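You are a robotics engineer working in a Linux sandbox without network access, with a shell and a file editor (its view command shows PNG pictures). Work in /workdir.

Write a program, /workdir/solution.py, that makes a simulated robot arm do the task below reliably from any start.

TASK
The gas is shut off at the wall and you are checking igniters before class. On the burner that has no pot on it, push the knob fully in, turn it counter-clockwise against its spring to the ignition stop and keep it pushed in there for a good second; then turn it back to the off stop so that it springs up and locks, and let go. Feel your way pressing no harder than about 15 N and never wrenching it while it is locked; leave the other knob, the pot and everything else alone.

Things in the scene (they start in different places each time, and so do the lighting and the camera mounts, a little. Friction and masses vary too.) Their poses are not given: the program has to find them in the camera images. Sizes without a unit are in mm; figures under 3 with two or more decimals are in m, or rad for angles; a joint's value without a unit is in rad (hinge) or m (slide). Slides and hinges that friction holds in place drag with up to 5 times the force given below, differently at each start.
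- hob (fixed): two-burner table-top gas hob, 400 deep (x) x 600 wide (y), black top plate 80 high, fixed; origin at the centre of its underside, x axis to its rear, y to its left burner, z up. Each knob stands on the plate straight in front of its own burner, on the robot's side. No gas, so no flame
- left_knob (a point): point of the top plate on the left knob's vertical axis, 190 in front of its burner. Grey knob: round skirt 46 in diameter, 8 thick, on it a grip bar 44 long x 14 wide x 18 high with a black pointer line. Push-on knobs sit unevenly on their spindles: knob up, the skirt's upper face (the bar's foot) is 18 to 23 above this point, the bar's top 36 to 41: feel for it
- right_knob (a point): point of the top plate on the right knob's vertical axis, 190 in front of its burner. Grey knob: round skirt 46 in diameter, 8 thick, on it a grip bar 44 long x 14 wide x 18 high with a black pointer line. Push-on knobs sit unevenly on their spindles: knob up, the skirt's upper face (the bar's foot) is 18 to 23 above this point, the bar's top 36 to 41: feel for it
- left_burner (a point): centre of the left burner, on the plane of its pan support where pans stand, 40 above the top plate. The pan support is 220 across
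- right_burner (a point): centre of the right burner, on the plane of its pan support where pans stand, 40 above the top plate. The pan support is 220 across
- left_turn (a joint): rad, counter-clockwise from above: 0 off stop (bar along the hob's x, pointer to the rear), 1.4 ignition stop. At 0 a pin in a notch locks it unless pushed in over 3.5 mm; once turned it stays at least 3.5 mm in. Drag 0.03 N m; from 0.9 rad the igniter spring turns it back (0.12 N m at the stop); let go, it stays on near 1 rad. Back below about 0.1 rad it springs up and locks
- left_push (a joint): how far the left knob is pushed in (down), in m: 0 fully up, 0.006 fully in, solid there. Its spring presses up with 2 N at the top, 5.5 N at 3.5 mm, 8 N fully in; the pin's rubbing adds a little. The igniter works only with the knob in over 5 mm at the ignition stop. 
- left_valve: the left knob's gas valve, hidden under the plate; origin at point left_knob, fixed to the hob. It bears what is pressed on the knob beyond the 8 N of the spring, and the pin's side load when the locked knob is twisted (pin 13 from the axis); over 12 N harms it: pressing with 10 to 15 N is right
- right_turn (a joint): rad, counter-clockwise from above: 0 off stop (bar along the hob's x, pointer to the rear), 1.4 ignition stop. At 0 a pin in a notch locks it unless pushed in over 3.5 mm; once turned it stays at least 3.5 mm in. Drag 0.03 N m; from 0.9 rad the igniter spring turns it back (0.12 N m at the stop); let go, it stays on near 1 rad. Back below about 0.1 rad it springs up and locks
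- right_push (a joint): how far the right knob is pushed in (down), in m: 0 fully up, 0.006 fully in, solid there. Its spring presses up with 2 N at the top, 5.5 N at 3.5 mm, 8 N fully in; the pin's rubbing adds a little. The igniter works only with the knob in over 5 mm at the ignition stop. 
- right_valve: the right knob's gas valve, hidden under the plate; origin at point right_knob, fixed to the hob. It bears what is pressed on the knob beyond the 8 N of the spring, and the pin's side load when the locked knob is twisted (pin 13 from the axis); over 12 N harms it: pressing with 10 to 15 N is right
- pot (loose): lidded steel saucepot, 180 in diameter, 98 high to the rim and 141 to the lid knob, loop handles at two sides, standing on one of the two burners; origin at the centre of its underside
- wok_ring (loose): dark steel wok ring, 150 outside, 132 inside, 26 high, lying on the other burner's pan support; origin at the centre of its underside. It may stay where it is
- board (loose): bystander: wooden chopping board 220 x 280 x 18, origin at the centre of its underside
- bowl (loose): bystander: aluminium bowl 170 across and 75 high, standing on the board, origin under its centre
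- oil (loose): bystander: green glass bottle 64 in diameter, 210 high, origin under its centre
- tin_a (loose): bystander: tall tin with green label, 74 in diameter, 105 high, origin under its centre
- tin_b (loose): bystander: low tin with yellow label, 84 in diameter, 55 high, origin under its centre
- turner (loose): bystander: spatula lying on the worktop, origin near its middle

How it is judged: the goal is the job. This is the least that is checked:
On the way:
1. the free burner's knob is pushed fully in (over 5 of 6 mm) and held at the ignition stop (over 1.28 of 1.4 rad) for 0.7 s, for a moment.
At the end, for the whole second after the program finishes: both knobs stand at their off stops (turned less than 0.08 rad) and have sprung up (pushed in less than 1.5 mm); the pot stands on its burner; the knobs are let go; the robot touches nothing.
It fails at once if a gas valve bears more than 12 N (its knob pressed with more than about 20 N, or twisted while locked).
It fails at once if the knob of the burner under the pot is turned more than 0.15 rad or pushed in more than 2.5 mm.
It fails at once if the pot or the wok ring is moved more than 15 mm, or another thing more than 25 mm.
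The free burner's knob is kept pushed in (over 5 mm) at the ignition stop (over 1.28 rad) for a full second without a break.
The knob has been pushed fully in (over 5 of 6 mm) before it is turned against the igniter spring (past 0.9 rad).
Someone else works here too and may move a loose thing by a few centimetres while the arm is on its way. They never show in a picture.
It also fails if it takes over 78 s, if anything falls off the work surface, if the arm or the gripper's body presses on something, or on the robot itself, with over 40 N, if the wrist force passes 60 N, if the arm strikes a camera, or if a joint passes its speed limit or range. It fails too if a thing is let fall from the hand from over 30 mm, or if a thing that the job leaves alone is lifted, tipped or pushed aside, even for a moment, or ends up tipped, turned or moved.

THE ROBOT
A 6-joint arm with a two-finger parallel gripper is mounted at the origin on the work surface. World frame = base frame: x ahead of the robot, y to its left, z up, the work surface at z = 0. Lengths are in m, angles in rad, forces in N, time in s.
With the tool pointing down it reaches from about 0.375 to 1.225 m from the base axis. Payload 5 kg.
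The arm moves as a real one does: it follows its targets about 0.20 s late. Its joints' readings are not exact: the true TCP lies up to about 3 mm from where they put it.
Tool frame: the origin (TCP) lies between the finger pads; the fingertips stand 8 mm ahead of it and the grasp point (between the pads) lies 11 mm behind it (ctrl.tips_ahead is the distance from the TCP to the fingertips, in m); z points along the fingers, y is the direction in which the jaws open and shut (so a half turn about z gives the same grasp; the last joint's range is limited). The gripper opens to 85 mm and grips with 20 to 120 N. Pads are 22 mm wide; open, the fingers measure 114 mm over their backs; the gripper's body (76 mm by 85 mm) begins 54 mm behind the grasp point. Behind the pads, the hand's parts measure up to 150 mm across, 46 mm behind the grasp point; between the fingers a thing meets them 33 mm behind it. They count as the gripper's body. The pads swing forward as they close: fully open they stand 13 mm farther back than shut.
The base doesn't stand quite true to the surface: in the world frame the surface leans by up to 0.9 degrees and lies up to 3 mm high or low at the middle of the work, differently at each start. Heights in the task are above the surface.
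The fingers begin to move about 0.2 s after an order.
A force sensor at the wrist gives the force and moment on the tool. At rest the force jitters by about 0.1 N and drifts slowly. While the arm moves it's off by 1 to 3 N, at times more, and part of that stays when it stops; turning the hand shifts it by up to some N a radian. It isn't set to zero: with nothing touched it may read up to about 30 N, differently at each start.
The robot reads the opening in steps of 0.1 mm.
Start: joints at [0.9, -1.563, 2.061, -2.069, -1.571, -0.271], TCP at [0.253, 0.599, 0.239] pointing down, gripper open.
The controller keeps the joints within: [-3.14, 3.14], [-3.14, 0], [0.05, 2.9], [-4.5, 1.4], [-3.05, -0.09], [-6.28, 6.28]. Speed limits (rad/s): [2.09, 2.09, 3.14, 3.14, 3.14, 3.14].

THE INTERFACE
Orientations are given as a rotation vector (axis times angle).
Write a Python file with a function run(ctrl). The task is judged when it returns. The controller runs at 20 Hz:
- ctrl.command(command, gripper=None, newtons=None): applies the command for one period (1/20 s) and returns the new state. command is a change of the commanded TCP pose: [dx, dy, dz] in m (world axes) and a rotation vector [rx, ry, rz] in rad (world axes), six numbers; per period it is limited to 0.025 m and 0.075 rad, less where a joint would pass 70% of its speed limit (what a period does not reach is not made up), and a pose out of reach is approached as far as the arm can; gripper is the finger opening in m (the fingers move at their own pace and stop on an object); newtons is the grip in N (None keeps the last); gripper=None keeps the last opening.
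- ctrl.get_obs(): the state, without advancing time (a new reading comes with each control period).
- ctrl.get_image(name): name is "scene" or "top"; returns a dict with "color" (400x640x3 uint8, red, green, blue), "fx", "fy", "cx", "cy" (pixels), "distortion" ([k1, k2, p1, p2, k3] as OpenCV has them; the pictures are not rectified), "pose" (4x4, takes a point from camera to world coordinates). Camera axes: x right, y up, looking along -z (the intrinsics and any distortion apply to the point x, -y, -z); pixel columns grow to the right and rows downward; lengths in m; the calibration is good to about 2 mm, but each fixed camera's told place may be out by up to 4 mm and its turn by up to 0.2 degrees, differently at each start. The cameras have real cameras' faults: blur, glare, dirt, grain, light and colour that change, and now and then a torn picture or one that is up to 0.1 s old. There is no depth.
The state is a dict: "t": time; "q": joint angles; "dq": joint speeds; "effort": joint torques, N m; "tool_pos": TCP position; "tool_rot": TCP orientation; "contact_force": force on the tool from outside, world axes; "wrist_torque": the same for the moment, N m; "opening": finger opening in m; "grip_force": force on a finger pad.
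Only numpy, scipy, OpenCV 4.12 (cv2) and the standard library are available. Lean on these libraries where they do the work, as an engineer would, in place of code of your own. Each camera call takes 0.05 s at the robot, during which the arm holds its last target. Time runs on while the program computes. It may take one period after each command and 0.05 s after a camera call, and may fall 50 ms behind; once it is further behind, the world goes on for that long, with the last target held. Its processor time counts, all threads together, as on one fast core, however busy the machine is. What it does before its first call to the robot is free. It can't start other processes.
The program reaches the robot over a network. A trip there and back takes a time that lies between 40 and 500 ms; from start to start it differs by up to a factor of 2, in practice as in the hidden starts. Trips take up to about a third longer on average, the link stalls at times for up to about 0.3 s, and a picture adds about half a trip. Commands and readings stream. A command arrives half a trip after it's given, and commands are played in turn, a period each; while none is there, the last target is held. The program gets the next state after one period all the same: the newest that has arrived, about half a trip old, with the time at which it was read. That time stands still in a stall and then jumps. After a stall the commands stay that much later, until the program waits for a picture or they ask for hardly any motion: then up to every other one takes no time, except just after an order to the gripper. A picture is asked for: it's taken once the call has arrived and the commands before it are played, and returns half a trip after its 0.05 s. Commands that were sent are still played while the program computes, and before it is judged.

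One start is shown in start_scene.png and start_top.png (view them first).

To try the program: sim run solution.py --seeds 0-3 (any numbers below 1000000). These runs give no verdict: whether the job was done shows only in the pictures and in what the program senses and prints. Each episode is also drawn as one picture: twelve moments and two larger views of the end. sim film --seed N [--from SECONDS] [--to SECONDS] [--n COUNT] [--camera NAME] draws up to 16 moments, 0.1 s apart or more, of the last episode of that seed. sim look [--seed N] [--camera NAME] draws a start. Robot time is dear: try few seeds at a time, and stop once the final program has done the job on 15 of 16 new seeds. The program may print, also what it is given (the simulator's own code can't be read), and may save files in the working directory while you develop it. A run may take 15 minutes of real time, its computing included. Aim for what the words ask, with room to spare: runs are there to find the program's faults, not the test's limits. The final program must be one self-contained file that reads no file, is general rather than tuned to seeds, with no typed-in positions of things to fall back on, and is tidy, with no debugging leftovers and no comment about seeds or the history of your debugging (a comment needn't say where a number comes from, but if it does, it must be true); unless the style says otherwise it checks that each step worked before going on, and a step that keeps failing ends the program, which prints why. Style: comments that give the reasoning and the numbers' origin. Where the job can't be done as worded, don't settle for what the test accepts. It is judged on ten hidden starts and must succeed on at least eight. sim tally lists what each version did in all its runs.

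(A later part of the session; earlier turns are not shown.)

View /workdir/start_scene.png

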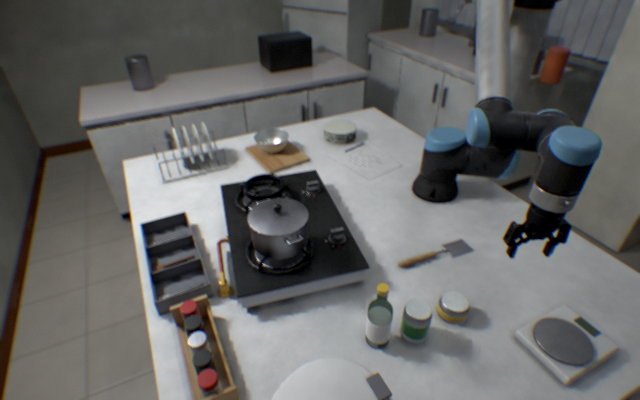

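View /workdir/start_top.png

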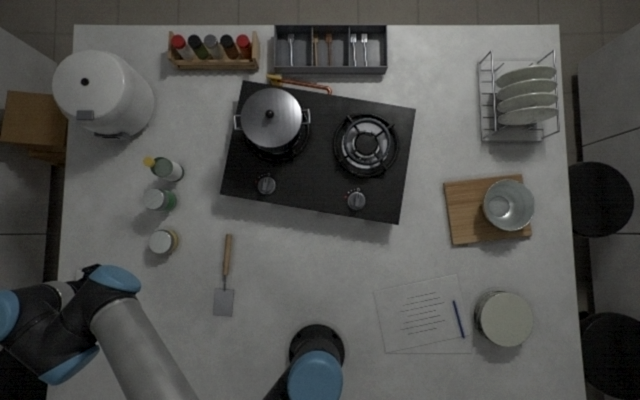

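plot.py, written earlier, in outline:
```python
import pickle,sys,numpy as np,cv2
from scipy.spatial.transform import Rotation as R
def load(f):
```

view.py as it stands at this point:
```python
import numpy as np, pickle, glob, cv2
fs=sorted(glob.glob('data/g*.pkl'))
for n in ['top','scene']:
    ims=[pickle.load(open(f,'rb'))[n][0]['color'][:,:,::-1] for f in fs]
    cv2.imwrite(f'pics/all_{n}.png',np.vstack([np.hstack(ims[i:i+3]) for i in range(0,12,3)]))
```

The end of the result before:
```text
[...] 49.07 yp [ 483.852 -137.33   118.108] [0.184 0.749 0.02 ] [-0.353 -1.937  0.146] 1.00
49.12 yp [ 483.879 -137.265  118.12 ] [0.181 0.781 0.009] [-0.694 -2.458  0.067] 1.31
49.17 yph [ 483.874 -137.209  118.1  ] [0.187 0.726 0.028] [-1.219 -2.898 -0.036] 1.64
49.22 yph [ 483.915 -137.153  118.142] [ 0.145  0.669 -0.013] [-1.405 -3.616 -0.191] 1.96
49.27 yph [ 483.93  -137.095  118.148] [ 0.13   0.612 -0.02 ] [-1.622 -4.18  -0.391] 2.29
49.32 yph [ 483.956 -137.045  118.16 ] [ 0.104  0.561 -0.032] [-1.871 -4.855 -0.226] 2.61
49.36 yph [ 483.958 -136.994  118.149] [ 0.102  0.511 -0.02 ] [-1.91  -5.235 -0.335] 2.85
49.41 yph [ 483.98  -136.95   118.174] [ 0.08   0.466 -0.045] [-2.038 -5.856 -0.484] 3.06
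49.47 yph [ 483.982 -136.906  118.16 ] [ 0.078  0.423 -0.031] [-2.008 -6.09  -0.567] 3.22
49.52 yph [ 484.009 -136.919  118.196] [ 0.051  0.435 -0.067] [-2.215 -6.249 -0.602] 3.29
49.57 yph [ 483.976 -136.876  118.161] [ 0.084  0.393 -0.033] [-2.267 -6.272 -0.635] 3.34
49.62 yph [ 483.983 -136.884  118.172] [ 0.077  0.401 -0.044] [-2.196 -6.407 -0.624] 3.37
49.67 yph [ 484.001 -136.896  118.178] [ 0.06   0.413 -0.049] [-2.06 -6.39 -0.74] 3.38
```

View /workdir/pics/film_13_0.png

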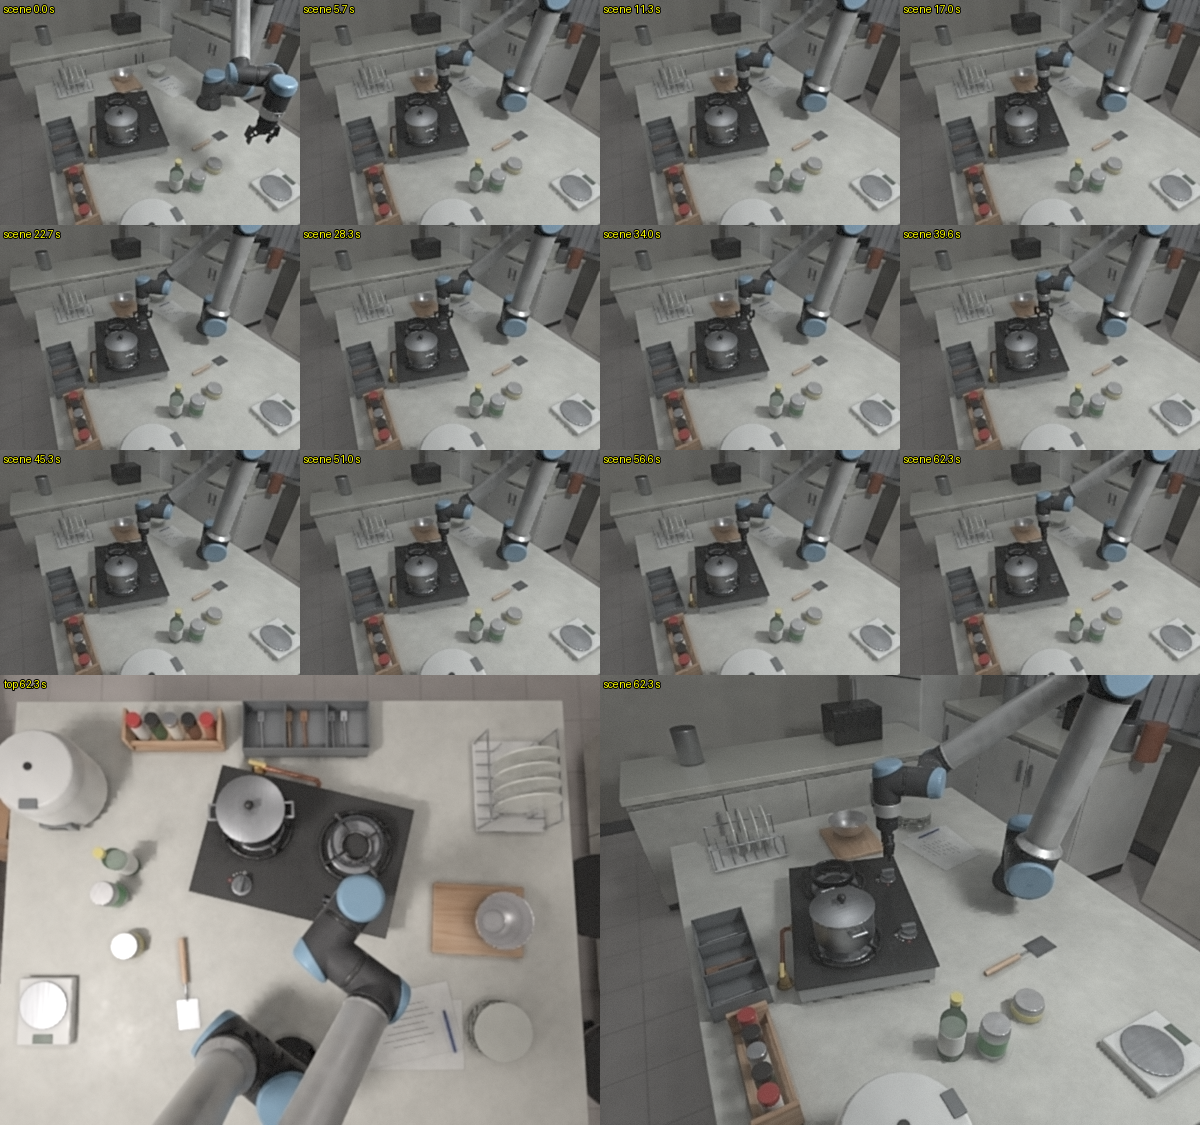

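```bash
cd /workdir; cat > solution.py <<'E'
"""Check the igniter of the hob's free burner.

The top camera finds the hob, its knobs and the pot. Camera and arm together
may be 10 mm out, so the knob's height and axis are then found by touch. The
fingertips push the knob in by its skirt with the jaws still loose, and grip the
bar only once the lock is out of its notch: a locked knob is never held.

Units are m, rad, N and s. Sizes come from the task unless marked as measured.
"""
import cv2
import numpy as np
from scipy.ndimage import map_coordinates
from scipy.optimize import least_squares
from scipy.spatial.transform import Rotation

PERIOD = 0.05
UP = np.array([0.0, 0.0, 1.0])

HOB_HALF = np.array([0.200, 0.300])
PLATE_Z = 0.080
KNOB_TO_BURNER = 0.190
BEZEL_RADIUS = 0.029            # bright ring round each knob, measured in pictures
LID_RADIUS = 0.090
LID_Z = PLATE_Z + 0.040 + 0.098
BAR_LENGTH, BAR_WIDTH, BAR_HEIGHT = 0.044, 0.014, 0.018
BAR_TOP_Z = PLATE_Z + 0.0385    # middle of the 36 to 41 mm range
STROKE = 0.006
IGNITION_ANGLE = 1.4

TRAVEL_Z = 0.300                # fingertips pass over the pot's lid knob (0.261)
PRESS = 12.0                    # middle of the 10 to 15 N asked for
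PRESS_STIFFNESS = 12000.0       # N/m of arm and fingers on a solid knob, measured
GRIP = 30.0                     # on 22 mm pads holds 0.66 N m; the knob needs 0.27
HOLD_TIME = 1.6                 # a good second


class Failed(Exception):
    """A step did not work; the message says why."""


# ---------------------------------------------------------------- seeing

def hob_to_world(hob, x, y, z):
    """World points of hob-frame coordinates; hob is (x, y, yaw)."""
    c, s = np.cos(hob[2]), np.sin(hob[2])
    return np.stack(np.broadcast_arrays(hob[0] + c * x - s * y, hob[1] + s * x + c * y, z), -1)


def take_picture(ctrl):
    """Top view in grey. The median of three frames removes grain and a torn one."""
    frames = [ctrl.get_image("top") for _ in range(3)]
    grey = np.median([frame["color"].mean(axis=2) for frame in frames], axis=0)
    return dict(frames[0], grey=grey)


def brightness(picture, points):
    """Grey values at which the camera sees world points."""
    pose = picture["pose"]
    local = (points - pose[:3, 3]) @ pose[:3, :3]
    x, y = -local[..., 0] / local[..., 2], local[..., 1] / local[..., 2]
    k1, k2, p1, p2, k3 = picture["distortion"]
    r2 = x * x + y * y
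    radial = 1 + r2 * (k1 + r2 * (k2 + r2 * k3))
    u = picture["fx"] * (x * radial + 2 * p1 * x * y + p2 * (r2 + 2 * x * x)) + picture["cx"]
    v = picture["fy"] * (y * radial + 2 * p2 * x * y + p1 * (r2 + 2 * y * y)) + picture["cy"]
    return map_coordinates(picture["grey"], [v, u], order=1, mode="nearest")


def plan_view(picture, frame, xs, ys, z):
    """The plane at height z as a map; the log makes contrasts independent of the light."""
    return np.log(brightness(picture, hob_to_world(frame, xs[:, None], ys, z)) + 10).astype(np.float32)


def outline_contrast(plan, distance, band):
    """How much brighter it is just inside a shape than just outside, at every place.

    distance is the signed distance from the shape's outline, on the plan's grid.
    """
    inside = (distance < 0) & (distance > -band)
    outside = (distance > 0) & (distance < band)
    return cv2.filter2D(plan, -1, (inside / inside.sum() - outside / outside.sum()).astype(np.float32))


def disc_contrast(plan, cell, radius, band):
    n = int((radius + band) / cell) + 1
    grid = np.arange(-n, n + 1) * cell
    return outline_contrast(plan, np.hypot(grid[:, None], grid) - radius, band)


def search_plate(picture):
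    """Rough hob pose: the darkest rectangle of its size within reach, knobs towards us."""
    cell = 0.005
    xs, ys = np.arange(0.15, 1.2, cell), np.arange(-0.75, 0.75, cell)
    plan = plan_view(picture, (0, 0, 0), xs, ys, PLATE_Z)
    grid = np.arange(-80, 81) * cell
    found = []
    for yaw in np.radians(np.arange(-44, 45, 2)):
        local = hob_to_world((0, 0, -yaw), grid[:, None], grid, 0)[..., :2]
        contrast = outline_contrast(plan, (abs(local) - HOB_HALF).max(axis=-1), 0.02)
        darkest, _, (j, i), _ = cv2.minMaxLoc(contrast)
        found.append((darkest, xs[i], ys[j], yaw))
    return np.array(min(found)[1:])


def fit_plate(picture, hob):
    """Refine the hob pose on the plate's four edges, to a fraction of a pixel."""
    normals = np.repeat([[1, 0], [-1, 0], [0, 1], [0, -1]], 40, axis=0)
    along = np.tile(np.linspace(-0.93, 0.93, 40), 4)[:, None]
    outline = (normals + along * normals[:, ::-1]) * HOB_HALF
    offsets = np.linspace(-0.012, 0.012, 49)
    scan = outline[:, None] + offsets[:, None] * normals[:, None]

    def misfit(params, edge):
        # params[3:] let the rectangle swell, as blur and a wrong height make it do.
        local = hob_to_world((0, 0, -params[2]), *(edge - params[:2]).T, 0)[:, :2]
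        return ((local - outline) * normals).sum(axis=1) - abs(normals) @ params[3:]

    for _ in range(2):
        profile = brightness(picture, hob_to_world(hob, scan[..., 0], scan[..., 1], PLATE_Z))
        rise = profile[:, 6:] - profile[:, :-6]     # over 3 mm, about a pixel
        weight = np.clip(rise - 0.6 * rise.max(axis=1, keepdims=True), 1e-9, None)
        shift = weight @ offsets[3:-3] / weight.sum(axis=1)
        edge = hob_to_world(hob, *(outline + shift[:, None] * normals).T, PLATE_Z)[:, :2]
        fit = least_squares(misfit, np.r_[hob, 0, 0], loss="cauchy", f_scale=0.001, args=(edge,))
        hob = fit.x[:3]
    if np.mean(abs(fit.fun) < 0.002) < 0.6 or abs(fit.x[3:]).max() > 0.008:
        raise Failed("no outline in the picture fits the hob's plate")
    return hob


def find_knobs(picture, hob):
    """(x, |y|) of the knobs on the plate, sought as a mirrored pair since glare can hide one."""
    cell = 0.001
    xs, ys = np.arange(-195, -39) * cell, np.arange(-290, 291) * cell
    contrast = disc_contrast(plan_view(picture, hob, xs, ys, PLATE_Z), cell, BEZEL_RADIUS, 0.006)
    pair = (contrast + contrast[:, ::-1]) / 2
    pair[:, ys < 2 * BEZEL_RADIUS] = 0
    _, best, _, (j, i) = cv2.minMaxLoc(pair)
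    if best < 0.06:
        raise Failed("the knobs do not show on the plate")
    return xs[i], ys[j]


def lid_contrast(picture, hob, x, y):
    """How clearly a bright disc of the lid's size and height shows within 50 mm of (x, y)."""
    cell = 0.002
    grid = np.arange(-80, 81) * cell
    plan = plan_view(picture, hob, x + grid, y + grid, LID_Z)
    near = np.hypot(grid[:, None], grid) < 0.05
    return disc_contrast(plan, cell, LID_RADIUS, 0.012)[near].max()


def find_free_knob(picture):
    """Name, plate point and hob yaw for the knob whose burner has no pot."""
    hob = fit_plate(picture, search_plate(picture))
    x, y = find_knobs(picture, hob)
    left, right = (lid_contrast(picture, hob, x + KNOB_TO_BURNER, side * y) for side in (1, -1))
    if max(left, right) < 1.3 * min(left, right):
        raise Failed("cannot tell which burner the pot stands on")
    name, side = ("left", 1) if left < right else ("right", -1)
    return name, hob_to_world(hob, x, side * y, PLATE_Z), hob[2]
E
cat > tv.py <<'E'
import glob,pickle,time
from solution import *
import solution as S
for f in sorted(glob.glob('data/g*.pkl')):
    d=pickle.load(open(f,'rb'))['top']
    class C:
        i=-1
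        def get_image(s,n): s.i+=1; return d[s.i]
    t=time.process_time(); p=take_picture(C()); hob=fit_plate(p,search_plate(p)); x,y=find_knobs(p,hob)
    xs, ys = np.arange(-195, -39) * .001, np.arange(-290, 291) * .001
    c=disc_contrast(plan_view(p, hob, xs, ys, PLATE_Z), .001, BEZEL_RADIUS, 0.006); c=(c+c[:,::-1])/2; b=c.max(); c[np.hypot(xs[:,None]-x,abs(ys)-y)<.015]=0
    tex=[]
    for s in (1,-1):
        g=np.arange(-35,36)*.002; pl=plan_view(p,hob,x+.19+g,s*y+g,LID_Z); r=np.hypot(g[:,None],g); m=(r>.025)&(r<.07)
        tex+=[np.percentile(pl[m],25)]
    print(f,x,y,'%.2f %.2f'%(b,c.max()),np.round([lid_contrast(p,hob,x+.19,s*y) for s in (1,-1)],2),np.round(tex,2),round(time.process_time()-t,2))
E
python3 tv.py
```

```text
data/g0_418270.pkl -0.14400000000000002 0.15 0.38 0.07 [0.83 0.18] [4.65 3.77] 0.32
data/g10_402332.pkl -0.146 0.15 0.30 0.06 [0.16 0.6 ] [4.61 5.32] 0.36
data/g11_451199.pkl -0.145 0.15 0.46 0.10 [0.82 0.22] [4.79 3.72] 0.33
data/g1_418027.pkl -0.146 0.151 0.29 0.07 [0.89 0.17] [4.67 3.72] 0.35
data/g2_411936.pkl -0.146 0.151 0.35 0.07 [0.15 0.8 ] [3.99 4.74] 0.34
data/g3_409033.pkl -0.145 0.151 0.50 0.11 [1.03 0.21] [4.45 3.28] 0.34
data/g4_414437.pkl -0.145 0.15 0.46 0.11 [0.86 0.2 ] [4.51 3.59] 0.31
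data/g5_406899.pkl -0.145 0.15 0.49 0.13 [0.64 0.16] [4.91 3.56] 0.3
data/g6_391273.pkl -0.14400000000000002 0.15 0.49 0.14 [0.77 0.19] [4.86 3.84] 0.3
data/g7_440153.pkl -0.145 0.15 0.56 0.12 [0.22 0.93] [2.78 4.49] 0.3
data/g8_452988.pkl -0.146 0.15 0.53 0.10 [0.2  0.91] [3.26 4.62] 0.31
data/g9_423427.pkl -0.14400000000000002 0.15 0.42 0.10 [0.11 0.75] [4.24 5.12] 0.32
```

```bash
cd /workdir; sed -i 's/best < 0.06:/best < 0.15:     # measured: 0.29 or more on the knobs, under 0.15 elsewhere/; s/< 1.3 \* min(left, right):/< 2 * min(left, right):     # measured: the lid wins by 3.7 times or more/' solution.py; cat >> solution.py <<'E'


# ---------------------------------------------------------------- moving

def eased_steps(duration):
    """Shares of a minimum-jerk move, one per period; its peak speed is 1.875 times the mean."""
    u = np.linspace(0, 1, int(np.ceil(duration / PERIOD)) + 1)
    return np.diff(u ** 3 * (10 - 15 * u + 6 * u * u))


class Arm:
    """The downward-pointing hand: its commanded position and yaw, and its newest readings."""

    def __init__(self, ctrl):
        self.ctrl = ctrl
        self.obs = ctrl.get_obs()
        self.fresh = True
        self.zero = np.zeros(6)
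        self.sync()

    @property
    def position(self):
        return np.array(self.obs["tool_pos"])

    @property
    def yaw(self):
        matrix = Rotation.from_rotvec(self.obs["tool_rot"]).as_matrix()
        return np.arctan2(matrix[1, 0], matrix[0, 0])

    @property
    def wrench(self):
        return np.r_[self.obs["contact_force"], self.obs["wrist_torque"]]

    def sync(self):
        """At rest in free air the target is where the hand is."""
        self.target, self.target_yaw = self.position, self.yaw

    def step(self, move=(0, 0, 0), turn=0.0, opening=None):
        before = self.obs["t"]
        self.obs = self.ctrl.command(np.r_[move, 0, 0, turn], gripper=opening, newtons=GRIP)
        self.fresh = self.obs["t"] > before     # False while the link stalls
        self.target = self.target + move
        self.target_yaw += turn

    def glide(self, position, yaw=None, speed=0.06, opening=None):
        """Move through free air, with the given peak speed and at most 1.3 rad/s."""
        move = position - self.target
        turn = 0.0 if yaw is None else yaw - self.target_yaw
        if opening is not None:
            self.step(opening=opening)
        for share in eased_steps(max(0.3, 1.875 * np.linalg.norm(move) / speed, 1.875 * abs(turn) / 1.3)):
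            self.step(move * share, turn * share)

    def rest(self):
        """Wait until hand and fingers stand still; return the mean wrench then."""
        start, seen = self.obs["t"], []
        while self.obs["t"] < start + 3:
            self.step()
            if self.fresh:
                # 10 mm of lever puts the yaw on the scale of the lengths.
                seen.append(np.r_[self.position, 0.01 * self.yaw, self.obs["opening"], self.wrench])
            last = np.array(seen[-5:])
            # An order shows in the readings about 0.35 s later (measured).
            if len(seen) >= 5 and self.obs["t"] > start + 0.55 and np.ptp(last[:, :5], axis=0).max() < 0.00015:
                return last[:, 5:].mean(axis=0)
        raise Failed("the arm does not come to rest")

    def tare(self):
        self.zero = self.rest()

    def set_opening(self, opening):
        """Open or shut the empty jaws, and tare the sensor once they are there."""
        self.step(opening=opening)
        for _ in range(3):
            self.tare()
            if abs(self.obs["opening"] - opening) < 0.0006:
                return
        raise Failed(f"the jaws do not reach {opening * 1000:.0f} mm")

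    def touching(self):
        """The pads feel the lightest touch; the noisier wrist covers the rest of the hand."""
        return self.obs["grip_force"] > 0.25 or np.linalg.norm((self.wrench - self.zero)[:3]) > 4

    def creep(self, direction, distance, lead, stop):
        """Advance until stop() holds (True) or the distance is covered (False).

        The target is never more than `lead` ahead of the last reading, so the
        overrun into a contact is bounded however late or stalled the link is.
        """
        goal = self.target @ direction + distance
        deadline = self.obs["t"] + 3 + 1.5 * distance / lead
        while not stop():
            if self.position @ direction > goal - lead / 2 and self.target @ direction > goal - 1e-9:
                return False
            if self.obs["t"] > deadline:
                raise Failed("the arm does not follow its target")
            room = min(self.position @ direction + lead, goal) - self.target @ direction
            self.step(direction * np.clip(room, 0, lead / 6))
        return True

    def touch(self, direction, distance, lead):
        """Position of the first contact along direction, which is then backed off from."""
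        if not self.creep(direction, distance, lead, self.touching):
            raise Failed("felt nothing where the knob should be")
        contact, force = self.position, -(self.wrench - self.zero)[:3] @ direction
        self.step(direction * ((contact - self.target) @ direction - lead))
        return contact, force


def attempt(action, *choices):
    """Try action with each choice in turn; the last failure stands."""
    for choice in choices[:-1]:
        try:
            return action(choice)
        except Failed as reason:
            print(f"Trying again: {reason}.")
    return action(choices[-1])


# ---------------------------------------------------------------- feeling for the knob

def pad_setback(opening):
    """How far the pads stand back from their shut place: an arc through 13 mm at full opening."""
    return 0.013 * (opening / 0.085) ** 2


def feel_top(arm, above):
    """TCP height at which the shut fingertips meet the bar's top, searching down from `above`."""
    arm.glide(above, speed=0.25)
    arm.set_opening(0.0)
    # The knob's spring yields 1 mm per N beyond 2 N, so 2.5 mm of overrun is gentle.
    contact, force = arm.touch(-UP, 0.028, 0.0025)
    return contact[2] + max(force - 2, 0) / 1000


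def feel_middle(arm, top, axis, size, clearance):
    """Centre the hand on the bar along the jaws' axis, by touching it with each pad in turn."""
    opening = size + 2 * clearance
    arm.glide(np.r_[arm.target[:2], top + 0.003])
    arm.set_opening(opening)
    # The tips go 9 mm down the bar's side, which leaves them 9 mm above the skirt.
    if arm.creep(-UP, 0.012 + pad_setback(opening), 0.004, arm.touching):
        arm.glide(np.r_[arm.target[:2], top + 0.003])
        raise Failed("a finger came down on the bar")
    arm.tare()
    gap = (arm.obs["opening"] - size) / 2

    def side(direction, distance):
        # Sideways the hand gives 1 mm per 7 N (measured), so 0.7 mm of overrun is 5 N:
        # even at a pad's edge, well under the 0.156 N m that harms a locked knob.
        contact, force = arm.touch(direction, distance, 0.0007)
        return contact @ axis - direction @ axis * force / 7000

    first = side(axis, 2 * gap + 0.002)
    # The other pad must meet the bar two gaps back: hurry to 1.5 mm short of there.
    arm.glide(arm.target + axis * (first - 2 * gap + 0.0015 - arm.target @ axis), speed=0.04)
    arm.tare()
    second = side(-axis, 0.004)
    arm.glide(arm.target + axis * ((first + second) / 2 - arm.target @ axis), speed=0.04)
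    felt = size + 2 * gap - (first - second)
    if abs(felt - size) > 0.001:
        raise Failed(f"the bar felt {felt * 1000:.1f} mm across, not {size * 1000:.0f}")
    print(f"Felt the bar {felt * 1000:.1f} mm across.")


# ---------------------------------------------------------------- working the knob

class Knob:
    """A knob that the hand is centred on, with loose jaws astride its bar."""

    LOOSE = BAR_WIDTH + 0.002

    def __init__(self, arm, top, off_yaw, turning_shift):
        self.arm = arm
        self.skirt = top - BAR_HEIGHT       # TCP height with the tips on the raised skirt
        self.off_yaw = off_yaw
        self.turning_shift = turning_shift  # of the sensor's zero, per rad of hand turn

    @property
    def angle(self):
        return self.arm.yaw - self.off_yaw

    @property
    def depth(self):
        return self.skirt - self.arm.position[2]

    def load(self):
        """Downward force and counter-clockwise torque that the hand puts on the knob."""
        wrench = self.arm.wrench - self.arm.zero - self.turning_shift * self.angle
        return wrench[2], -wrench[5]

    def step(self, turn=0.0, opening=None):
        """One period of pressing with PRESS. The loop takes 0.7 s, twice the arm's delay."""
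        excess = np.clip(self.load()[0] - PRESS, -6, 6) if self.arm.fresh else 0.0
        self.arm.step(UP * excess / PRESS_STIFFNESS * PERIOD / 0.7, turn, opening)

    def press_for(self, duration):
        """Keep pressing; return rows of (force, torque, depth, angle) read meanwhile."""
        end, rows = self.arm.obs["t"] + duration, []
        while self.arm.obs["t"] < end:
            self.step()
            if self.arm.fresh:
                rows.append([*self.load(), self.depth, self.angle])
        return np.array(rows)

    def push_in(self):
        arm = self.arm
        arm.set_opening(self.LOOSE)
        # Quickly through most of the spring's travel, then slowly onto the solid end.
        arm.creep(-UP, STROKE - 0.0005 - self.depth, 0.003, lambda: self.load()[0] > 9)
        for _ in range(30):
            force, _, depth, _ = self.press_for(0.25).mean(axis=0)
            if force > PRESS - 1:           # more than the spring's 8 N: it is solid
                break
        if force <= PRESS - 1 or abs(depth - STROKE) > 0.0015:
            raise Failed(f"the knob is not fully in ({force:.1f} N at {depth * 1000:.1f} mm)")
        print(f"Pushed in {depth * 1000:.1f} mm with {force:.1f} N.")

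    def grip(self):
        self.step(opening=0.0)
        for _ in range(4):
            self.press_for(0.6)
            if abs(self.arm.obs["opening"] - BAR_WIDTH) < 0.0015 and self.arm.obs["grip_force"] > GRIP / 2:
                return
        raise Failed("the jaws did not close on the bar")

    def turn_to(self, angle):
        """Turn through the free travel, where drag and spring make 0.27 N m at most."""
        turn = self.off_yaw + angle - self.arm.target_yaw
        for share in eased_steps(max(0.4, 1.875 * abs(turn) / 0.8)):
            self.step(turn * share)
            while not self.arm.fresh:
                self.step()
            if self.load()[1] * np.sign(turn) > 0.4:
                raise Failed(f"the knob jams at {self.angle:.2f} rad")

    def turn_to_stop(self, stop_angle, sense):
        """Turn to just short of a stop, then on until the torque rises above the running torque."""
        self.turn_to(stop_angle - sense * 0.08)
        running = []
        for _ in range(100):
            self.step(sense * 0.003 if self.arm.fresh else 0.0)
            torque, beyond = sense * self.load()[1], sense * (self.angle - stop_angle)
            if beyond < -0.04 or not running:
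                running.append(torque)
            elif torque > np.median(running[-8:]) + 0.08:
                return
            if beyond > 0.1:
                break
        raise Failed(f"no stop felt near {stop_angle:.1f} rad")

    def hold_at_ignition(self):
        self.turn_to_stop(IGNITION_ANGLE, 1)
        for _ in range(3):
            force, torque, depth, angle = self.press_for(HOLD_TIME).T
            if force.min() > 9 and depth.min() > 0.0052 and angle.min() > IGNITION_ANGLE - 0.06:
                print(f"Held for {HOLD_TIME} s at {angle.min():.2f} rad, {depth.min() * 1000:.1f} mm in, "
                      f"with {force.min():.1f} to {force.max():.1f} N and {torque.mean():.2f} N m.")
                return
        raise Failed("the knob does not stay in at the ignition stop")

    def let_up(self):
        """Loosen the jaws first, so that the pin drops into its notch unloaded, then rise."""
        self.step(opening=self.LOOSE)
        self.press_for(0.6)
        self.arm.glide(np.r_[self.arm.target[:2], self.skirt - 0.001], speed=0.012)
        # A turned knob stays 3.5 mm in: only a locked one still pushes on the tips up here.
        force = (self.arm.rest() - self.arm.zero)[2]
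        if force < 1.2 or not self.arm.touching():
            raise Failed("the knob did not spring up")
        print(f"Sprung up at {self.angle:.3f} rad: it pushes with {force:.1f} N at {self.depth * 1000:.1f} mm.")

    def turn_off(self, regrip):
        if regrip:
            self.push_in()
            self.grip()
        self.turn_to_stop(0.0, -1)
        self.let_up()


def check_igniter(arm):
    ctrl = arm.ctrl
    name, point, yaw = attempt(lambda _: find_free_knob(take_picture(ctrl)), 1, 2, 3, 4)
    print(f"The {name} burner is free; its knob is at ({point[0]:.3f}, {point[1]:.3f}).")
    along, across = hob_to_world((0, 0, yaw), np.array([1, 0]), np.array([0, 1]), 0)

    # Arrive with the jaws opening along the bar, a quarter turn from the grasp.
    arm.glide(np.r_[arm.target[:2], TRAVEL_Z + ctrl.tips_ahead], speed=0.2, opening=0.0)
    arm.glide(np.r_[point[:2], arm.target[2]], yaw + np.pi / 2, speed=0.45)
    arm.rest()
    arm.sync()
    # Knob seating, surface and arm together put the top up to 12 mm higher or lower.
    above = np.r_[point[:2], BAR_TOP_Z + ctrl.tips_ahead + 0.014]
    arm.glide(above, yaw + np.pi / 2, speed=0.3)
    top = attempt(lambda shift: feel_top(arm, above + shift * across), 0.0, 0.015, -0.015)
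    attempt(lambda clearance: feel_middle(arm, top, along, BAR_LENGTH, clearance), 0.008, 0.016)

    # The quarter turn in free air also shows how turning shifts the sensor's zero.
    arm.glide(np.r_[arm.target[:2], top + 0.003])
    turned = arm.rest()
    arm.glide(arm.target, yaw)
    turning_shift = (turned - arm.rest()) / (np.pi / 2)
    attempt(lambda clearance: feel_middle(arm, top, across, BAR_WIDTH, clearance), 0.008, 0.016)

    knob = Knob(arm, top, yaw, turning_shift)
    knob.push_in()
    knob.grip()
    try:
        knob.hold_at_ignition()
    finally:    # whatever happened, the knob must not be left on
        attempt(knob.turn_off, False, True)


def run(ctrl):
    arm = Arm(ctrl)
    try:
        check_igniter(arm)
        print("Igniter checked; the knob is off and locked.")
    except Failed as reason:
        print(f"Stopped: {reason}.")
        arm.step(opening=max(arm.obs["opening"], Knob.LOOSE))
        for _ in range(12):
            arm.step()
    arm.glide(arm.target + 0.06 * UP, speed=0.1)
    for _ in range(10):
        arm.step()
E
cat > mkdev.sh <<'E'
cp solution.py dev.py; cat >> dev.py <<'F'

_run=run
def run(ctrl):
    import pickle,sys
    L=[]; st=Arm.step
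    def step(self,*a,**k):
        st(self,*a,**k)
        f=sys._getframe(1)
        while f.f_code.co_name in('step','press_for','creep'): f=f.f_back
        L.append((f.f_code.co_name,self.target.copy(),self.target_yaw,self.obs))
    Arm.step=step
    try: _run(ctrl)
    finally:
        Arm.step=st
        n='data/log_%d.pkl'%abs(L[0][3]['contact_force'][2]*1000); print(n); pickle.dump(L,open(n,'wb'))
F
E
sh mkdev.sh; sim run dev.py --seeds 1; python3 plot.py $(ls -t data/log_*|head -1) 7 100
```

View /workdir/pics/plot.png

```text
seed 1: ran (55.66 s, 0.29 s of it while the program computed)
  peaks (forces smoothed over 0.04 s; joint_speed as a share of its limit): {'wrist_N': 16.47, 'joint_speed': 0.49}
  printed:
    The right burner is free; its knob is at (0.494, -0.069).
    Felt the bar 44.3 mm across.
    Felt the bar 13.9 mm across.
    Pushed in 6.1 mm with 12.1 N.
    Held for 1.6 s at 1.42 rad, 5.9 mm in, with 11.6 to 12.2 N and 0.54 N m.
    Sprung up at -0.034 rad: it pushes with 2.0 N at 0.8 mm.
    Igniter checked; the knob is off and locked.
    data/log_3521.pkl
seed 1 drawn, picture: /workdir/pics/film_14_1.png
1 run
```

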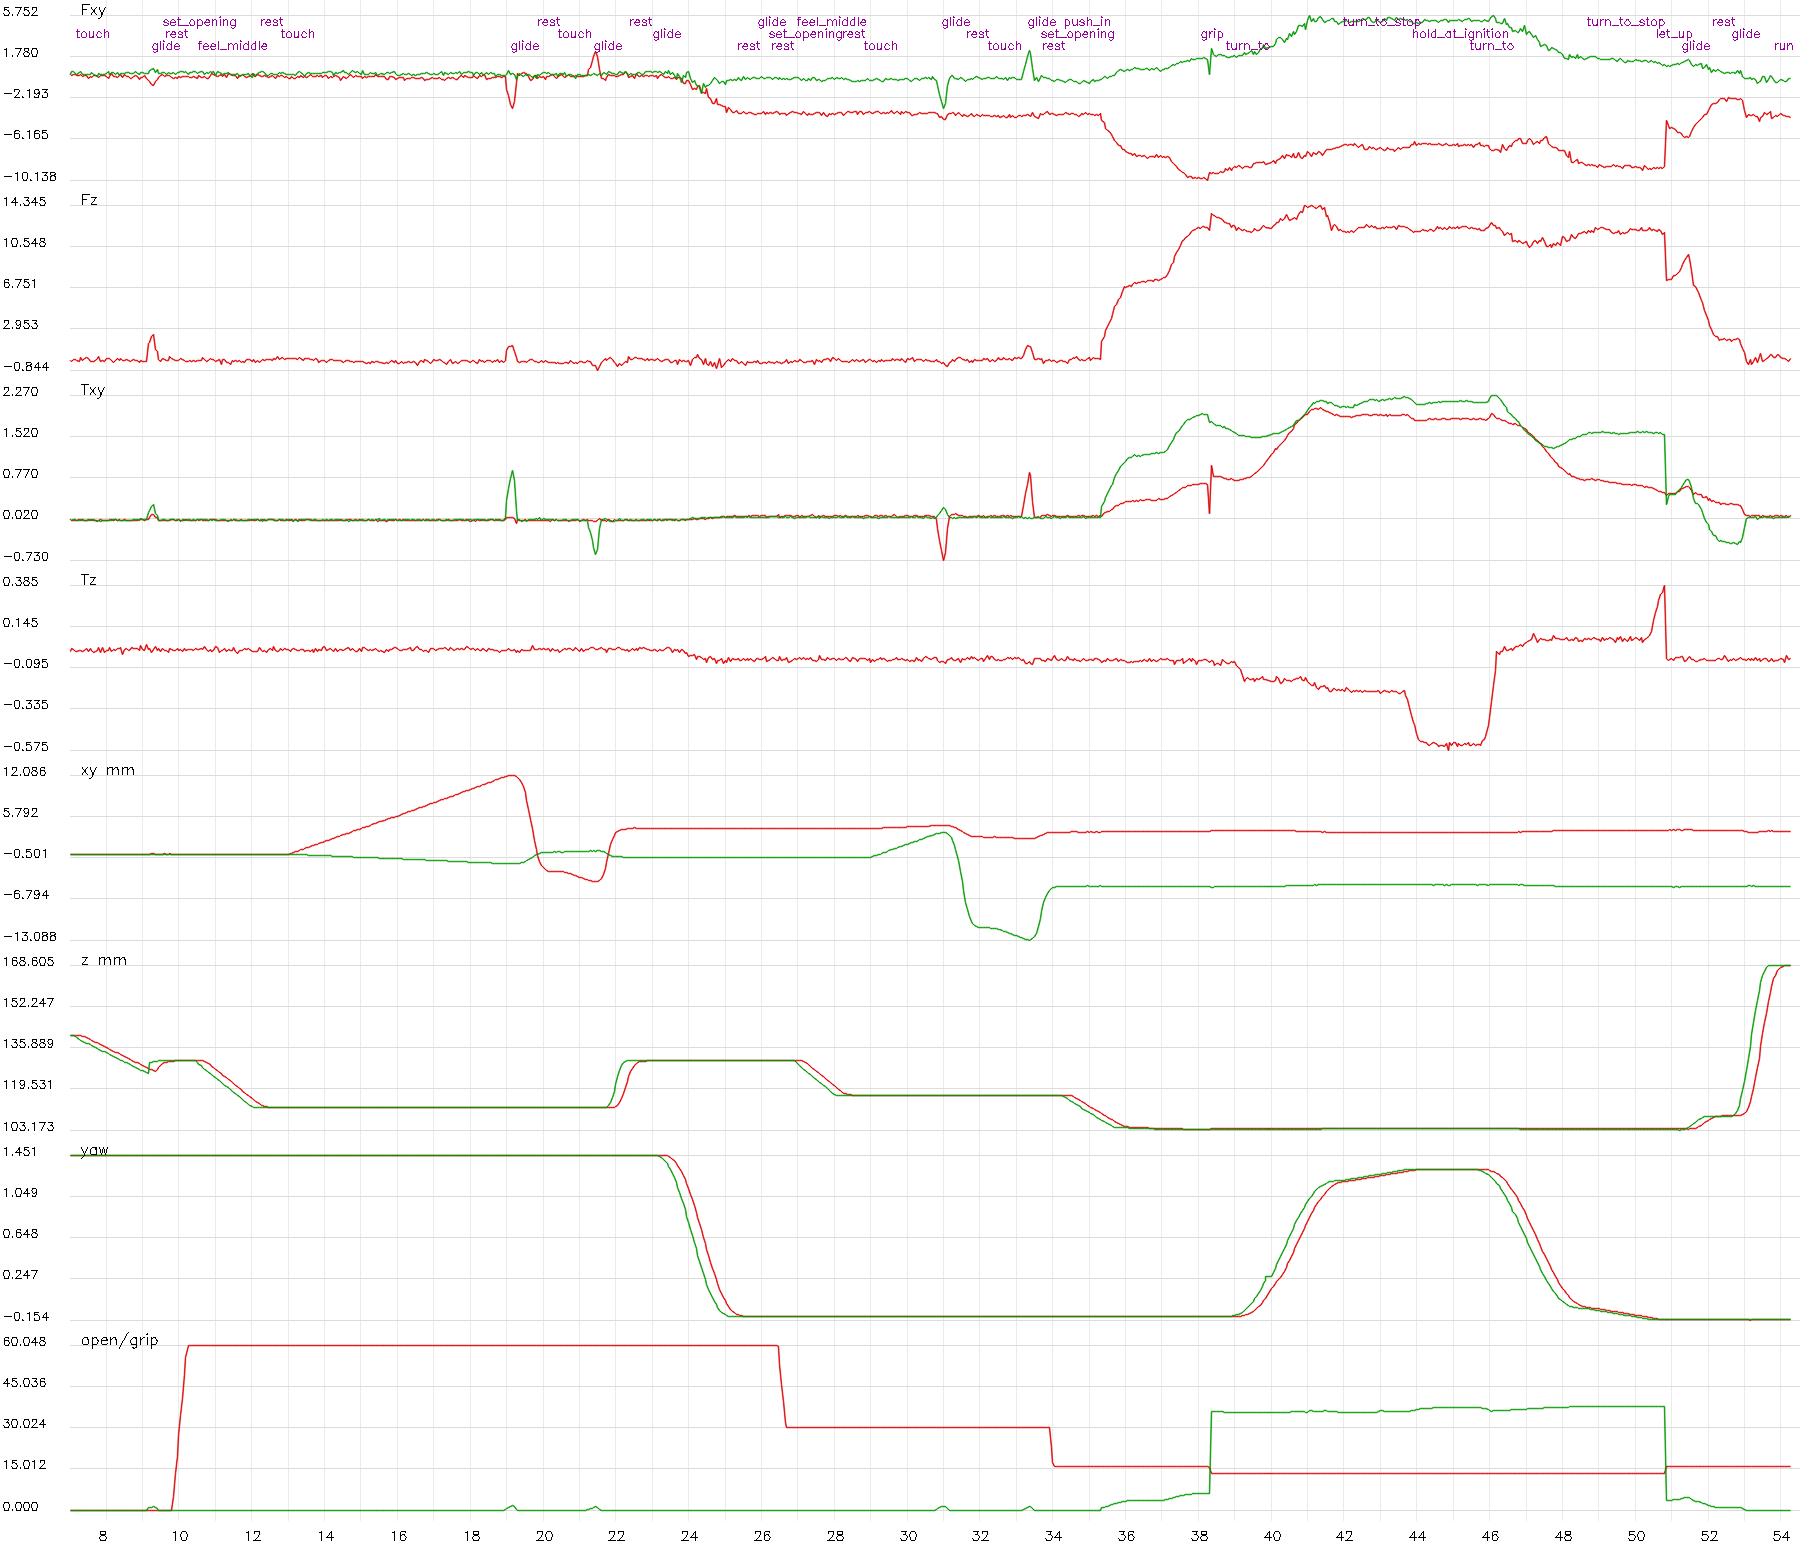

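```bash
cd /workdir; python3 - <<'E'
s=open('solution.py').read()
def rep(a,b):
    global s
    assert s.count(a)==1,a
    s=s.replace(a,b)
rep('''    def load(self):
        """Downward force and counter-clockwise torque that the hand puts on the knob."""
        wrench = self.arm.wrench - self.arm.zero - self.turning_shift * self.angle
        return wrench[2], -wrench[5]
''','''    @property
    def reaction(self):
        """Wrench of the knob on the hand."""
        return self.arm.wrench - self.arm.zero - self.turning_shift * self.angle

    @property
    def force(self):
        """Force with which the knob is pressed down."""
        return self.reaction[2]

    @property
    def torque(self):
        """Torque with which the knob is turned counter-clockwise."""
        return -self.reaction[5]
''')
rep('''        """One period of pressing with PRESS. The loop takes 0.7 s, twice the arm's delay."""
        excess = np.clip(self.load()[0] - PRESS, -6, 6) if self.arm.fresh else 0.0
        self.arm.step(UP * excess / PRESS_STIFFNESS * PERIOD / 0.7, turn, opening)
''','''        """One period of pressing down with PRESS and yielding to side forces.

        An error is worked off in 0.7 s, twice the arm's delay, so the loop does not ring.
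        """
        excess = np.clip(self.reaction[:3] - PRESS * UP, -6, 6) if self.arm.fresh else np.zeros(3)
        self.arm.step(excess / PRESS_STIFFNESS * PERIOD / 0.7, turn, opening)
''')
rep("[*self.load(), self.depth","[self.force, self.torque, self.depth")
rep("self.load()[0] > 9","self.force > 9")
rep("self.load()[1] * np.sign","self.torque * np.sign")
rep('''        self.turn_to(stop_angle - sense * 0.08)
        running = []
        for _ in range(100):
            self.step(sense * 0.003 if self.arm.fresh else 0.0)
            torque, beyond = sense * self.load()[1], sense * (self.angle - stop_angle)
            if beyond < -0.04 or not running:
                running.append(torque)
            elif torque > np.median(running[-8:]) + 0.08:
                return
''','''        self.turn_to(stop_angle - sense * 0.06)
        running = []
        for _ in range(120):
            self.step(sense * 0.002 if self.arm.fresh else 0.0)
            torque, beyond = sense * self.torque, sense * (self.angle - stop_angle)
            if beyond < -0.03 or not running:
                running.append(torque)
            elif torque > np.median(running[-8:]) + 0.06:   # the reading jitters by 0.008
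                self.step(self.arm.yaw - self.arm.target_yaw)   # take back the overrun
                return
''')
rep('''        self.step(opening=self.LOOSE)
        self.press_for(0.6)
        self.arm.glide(np.r_[self.arm.target[:2], self.skirt - 0.001], speed=0.012)
''','''        self.step(opening=self.LOOSE)
        for _ in range(4):
            self.press_for(0.4)
            if self.arm.obs["opening"] > self.LOOSE - 0.0006:
                break
        else:
            raise Failed("the jaws do not let go of the bar")
        self.arm.glide(np.r_[self.arm.target[:2], self.skirt - 0.0015], speed=0.012)
''')
open('solution.py','w').write(s)
E
cat > summ.py <<'E'
from plot import *
import glob,os
for f in sorted(glob.glob('data/log_*'),key=os.path.getmtime)[-int(sys.argv[1]):]:
    D=load(f); tag=np.array(D['tag']); i0=np.argmax(tag=='touch'); i1=np.argmax(tag=='push_in'); i2=np.argmax(tag=='grip'); i3=np.where(tag=='let_up')[0][-1]; iy=np.where(tag=='feel_middle')[0][-1]
    F=D['contact_force']-D['contact_force'][i1-3:i1+1].mean(0); T=D['wrist_torque'][:,2]-D['wrist_torque'][i1-4:i1+1,2].mean()
    T=np.convolve(T,[.5,.5],'same')
    it=np.where(tag=='turn_to')[0][0]; il=np.argmax(tag=='let_up')
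    print(f,'off',((D['cp'][i1]-D['cp'][i0])[:2]*1e3).round(1),'top',round(D['cp'][iy,2]*1e3+10-126.5,1),'sideF %.1f'%np.linalg.norm(F[iy+12:i1,:2],axis=1).max(),'Tlocked %.3f %.3f'%(abs(T[iy:i2]).max(),abs(T[i3:]).max()),'Fz %.1f-%.1f'%(F[it:il,2].min(),F[i2:i3,2].max()),'Tz %.2f %.2f'%(T.__getitem__(slice(i2,i3)).min(),T[i2:i3].max()),'z range %.2f'%(np.ptp(D['tool_pos'][it:il,2])*1e3))
E
sh mkdev.sh; sim run dev.py --seeds 2-5; python3 summ.py 4;  python3 plot.py $(ls -t data/log_*|head -1) 26 100
```

View /workdir/pics/plot.png

```text
seed 2: ran (57.93 s, 0.23 s of it while the program computed)
  peaks (forces smoothed over 0.04 s; joint_speed as a share of its limit): {'wrist_N': 14.09, 'joint_speed': 0.54}
  printed:
    The right burner is free; its knob is at (0.468, -0.150).
    Felt the bar 44.2 mm across.
    Felt the bar 14.0 mm across.
    Pushed in 5.9 mm with 11.0 N.
    Held for 1.6 s at 1.42 rad, 5.8 mm in, with 11.4 to 12.7 N and 0.33 N m.
    Sprung up at -0.015 rad: it pushes with 2.2 N at 1.2 mm.
    Igniter checked; the knob is off and locked.
    data/log_11707.pkl
seed 3: ran (63.23 s, 0.15 s of it while the program computed)
  peaks (forces smoothed over 0.04 s; joint_speed as a share of its limit): {'wrist_N': 14.14, 'joint_speed': 0.53}
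  printed:
    The right burner is free; its knob is at (0.486, -0.200).
    Felt the bar 44.2 mm across.
    Felt the bar 14.0 mm across.
    Pushed in 6.1 mm with 11.4 N.
    Held for 1.6 s at 1.41 rad, 6.0 mm in, with 11.7 to 12.2 N and 0.32 N m.
    Sprung up at -0.014 rad: it pushes with 2.5 N at 1.2 mm.
    Igniter checked; the knob is off and locked.
    data/log_386.pkl
seed 4: ran (61.68 s, 0.26 s of it while the program computed)
  peaks (forces smoothed over 0.04 s; joint_speed as a share of its limit): {'wrist_N': 13.48, 'joint_speed': 0.5}
  printed:
    The right burner is free; its knob is at (0.500, -0.116).
    Felt the bar 44.2 mm across.
    Felt the bar 14.0 mm across.
    Pushed in 6.0 mm with 11.2 N.
    Held for 1.6 s at 1.42 rad, 5.9 mm in, with 11.6 to 12.1 N and 0.34 N m.
    Sprung up at -0.011 rad: it pushes with 2.2 N at 1.2 mm.
    Igniter checked; the knob is off and locked.
    data/log_2889.pkl
seed 5: ran (56.49 s, 0.27 s of it while the program computed)
  peaks (forces smoothed over 0.04 s; joint_speed as a share of its limit): {'wrist_N': 13.44, 'joint_speed': 0.4}
  printed:
    The left burner is free; its knob is at (0.539, 0.215).
    Felt the bar 44.2 mm across.
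    Felt the bar 14.0 mm across.
    Pushed in 6.0 mm with 11.0 N.
    Held for 1.6 s at 1.41 rad, 5.8 mm in, with 11.7 to 12.3 N and 0.18 N m.
    Sprung up at -0.007 rad: it pushes with 2.4 N at 1.2 mm.
    Igniter checked; the knob is off and locked.
    data/log_1946.pkl
seed 2 drawn, picture: /workdir/pics/film_18_2.png
seed 3 drawn, picture: /workdir/pics/film_18_3.png
seed 4 drawn, picture: /workdir/pics/film_18_4.png
seed 5 drawn, picture: /workdir/pics/film_18_5.png
4 run
data/log_1946.pkl off [ 0.1 -1.7] top 3.2 sideF 3.1 Tlocked 0.046 0.037 Fz 11.2-13.5 Tz -0.04 0.33 z range 0.07
data/log_11707.pkl off [-4.9  0.5] top -3.7 sideF 3.2 Tlocked 0.040 0.035 Fz 10.3-14.1 Tz -0.46 0.30 z range 0.09
data/log_386.pkl off [-1.   3.3] top -3.3 sideF 3.3 Tlocked 0.028 0.104 Fz 10.1-15.4 Tz -0.45 0.30 z range 0.11
data/log_2889.pkl off [4.  2.6] top 4.5 sideF 2.8 Tlocked 0.028 0.028 Fz 11.0-13.5 Tz -0.48 0.29 z range 0.08
```

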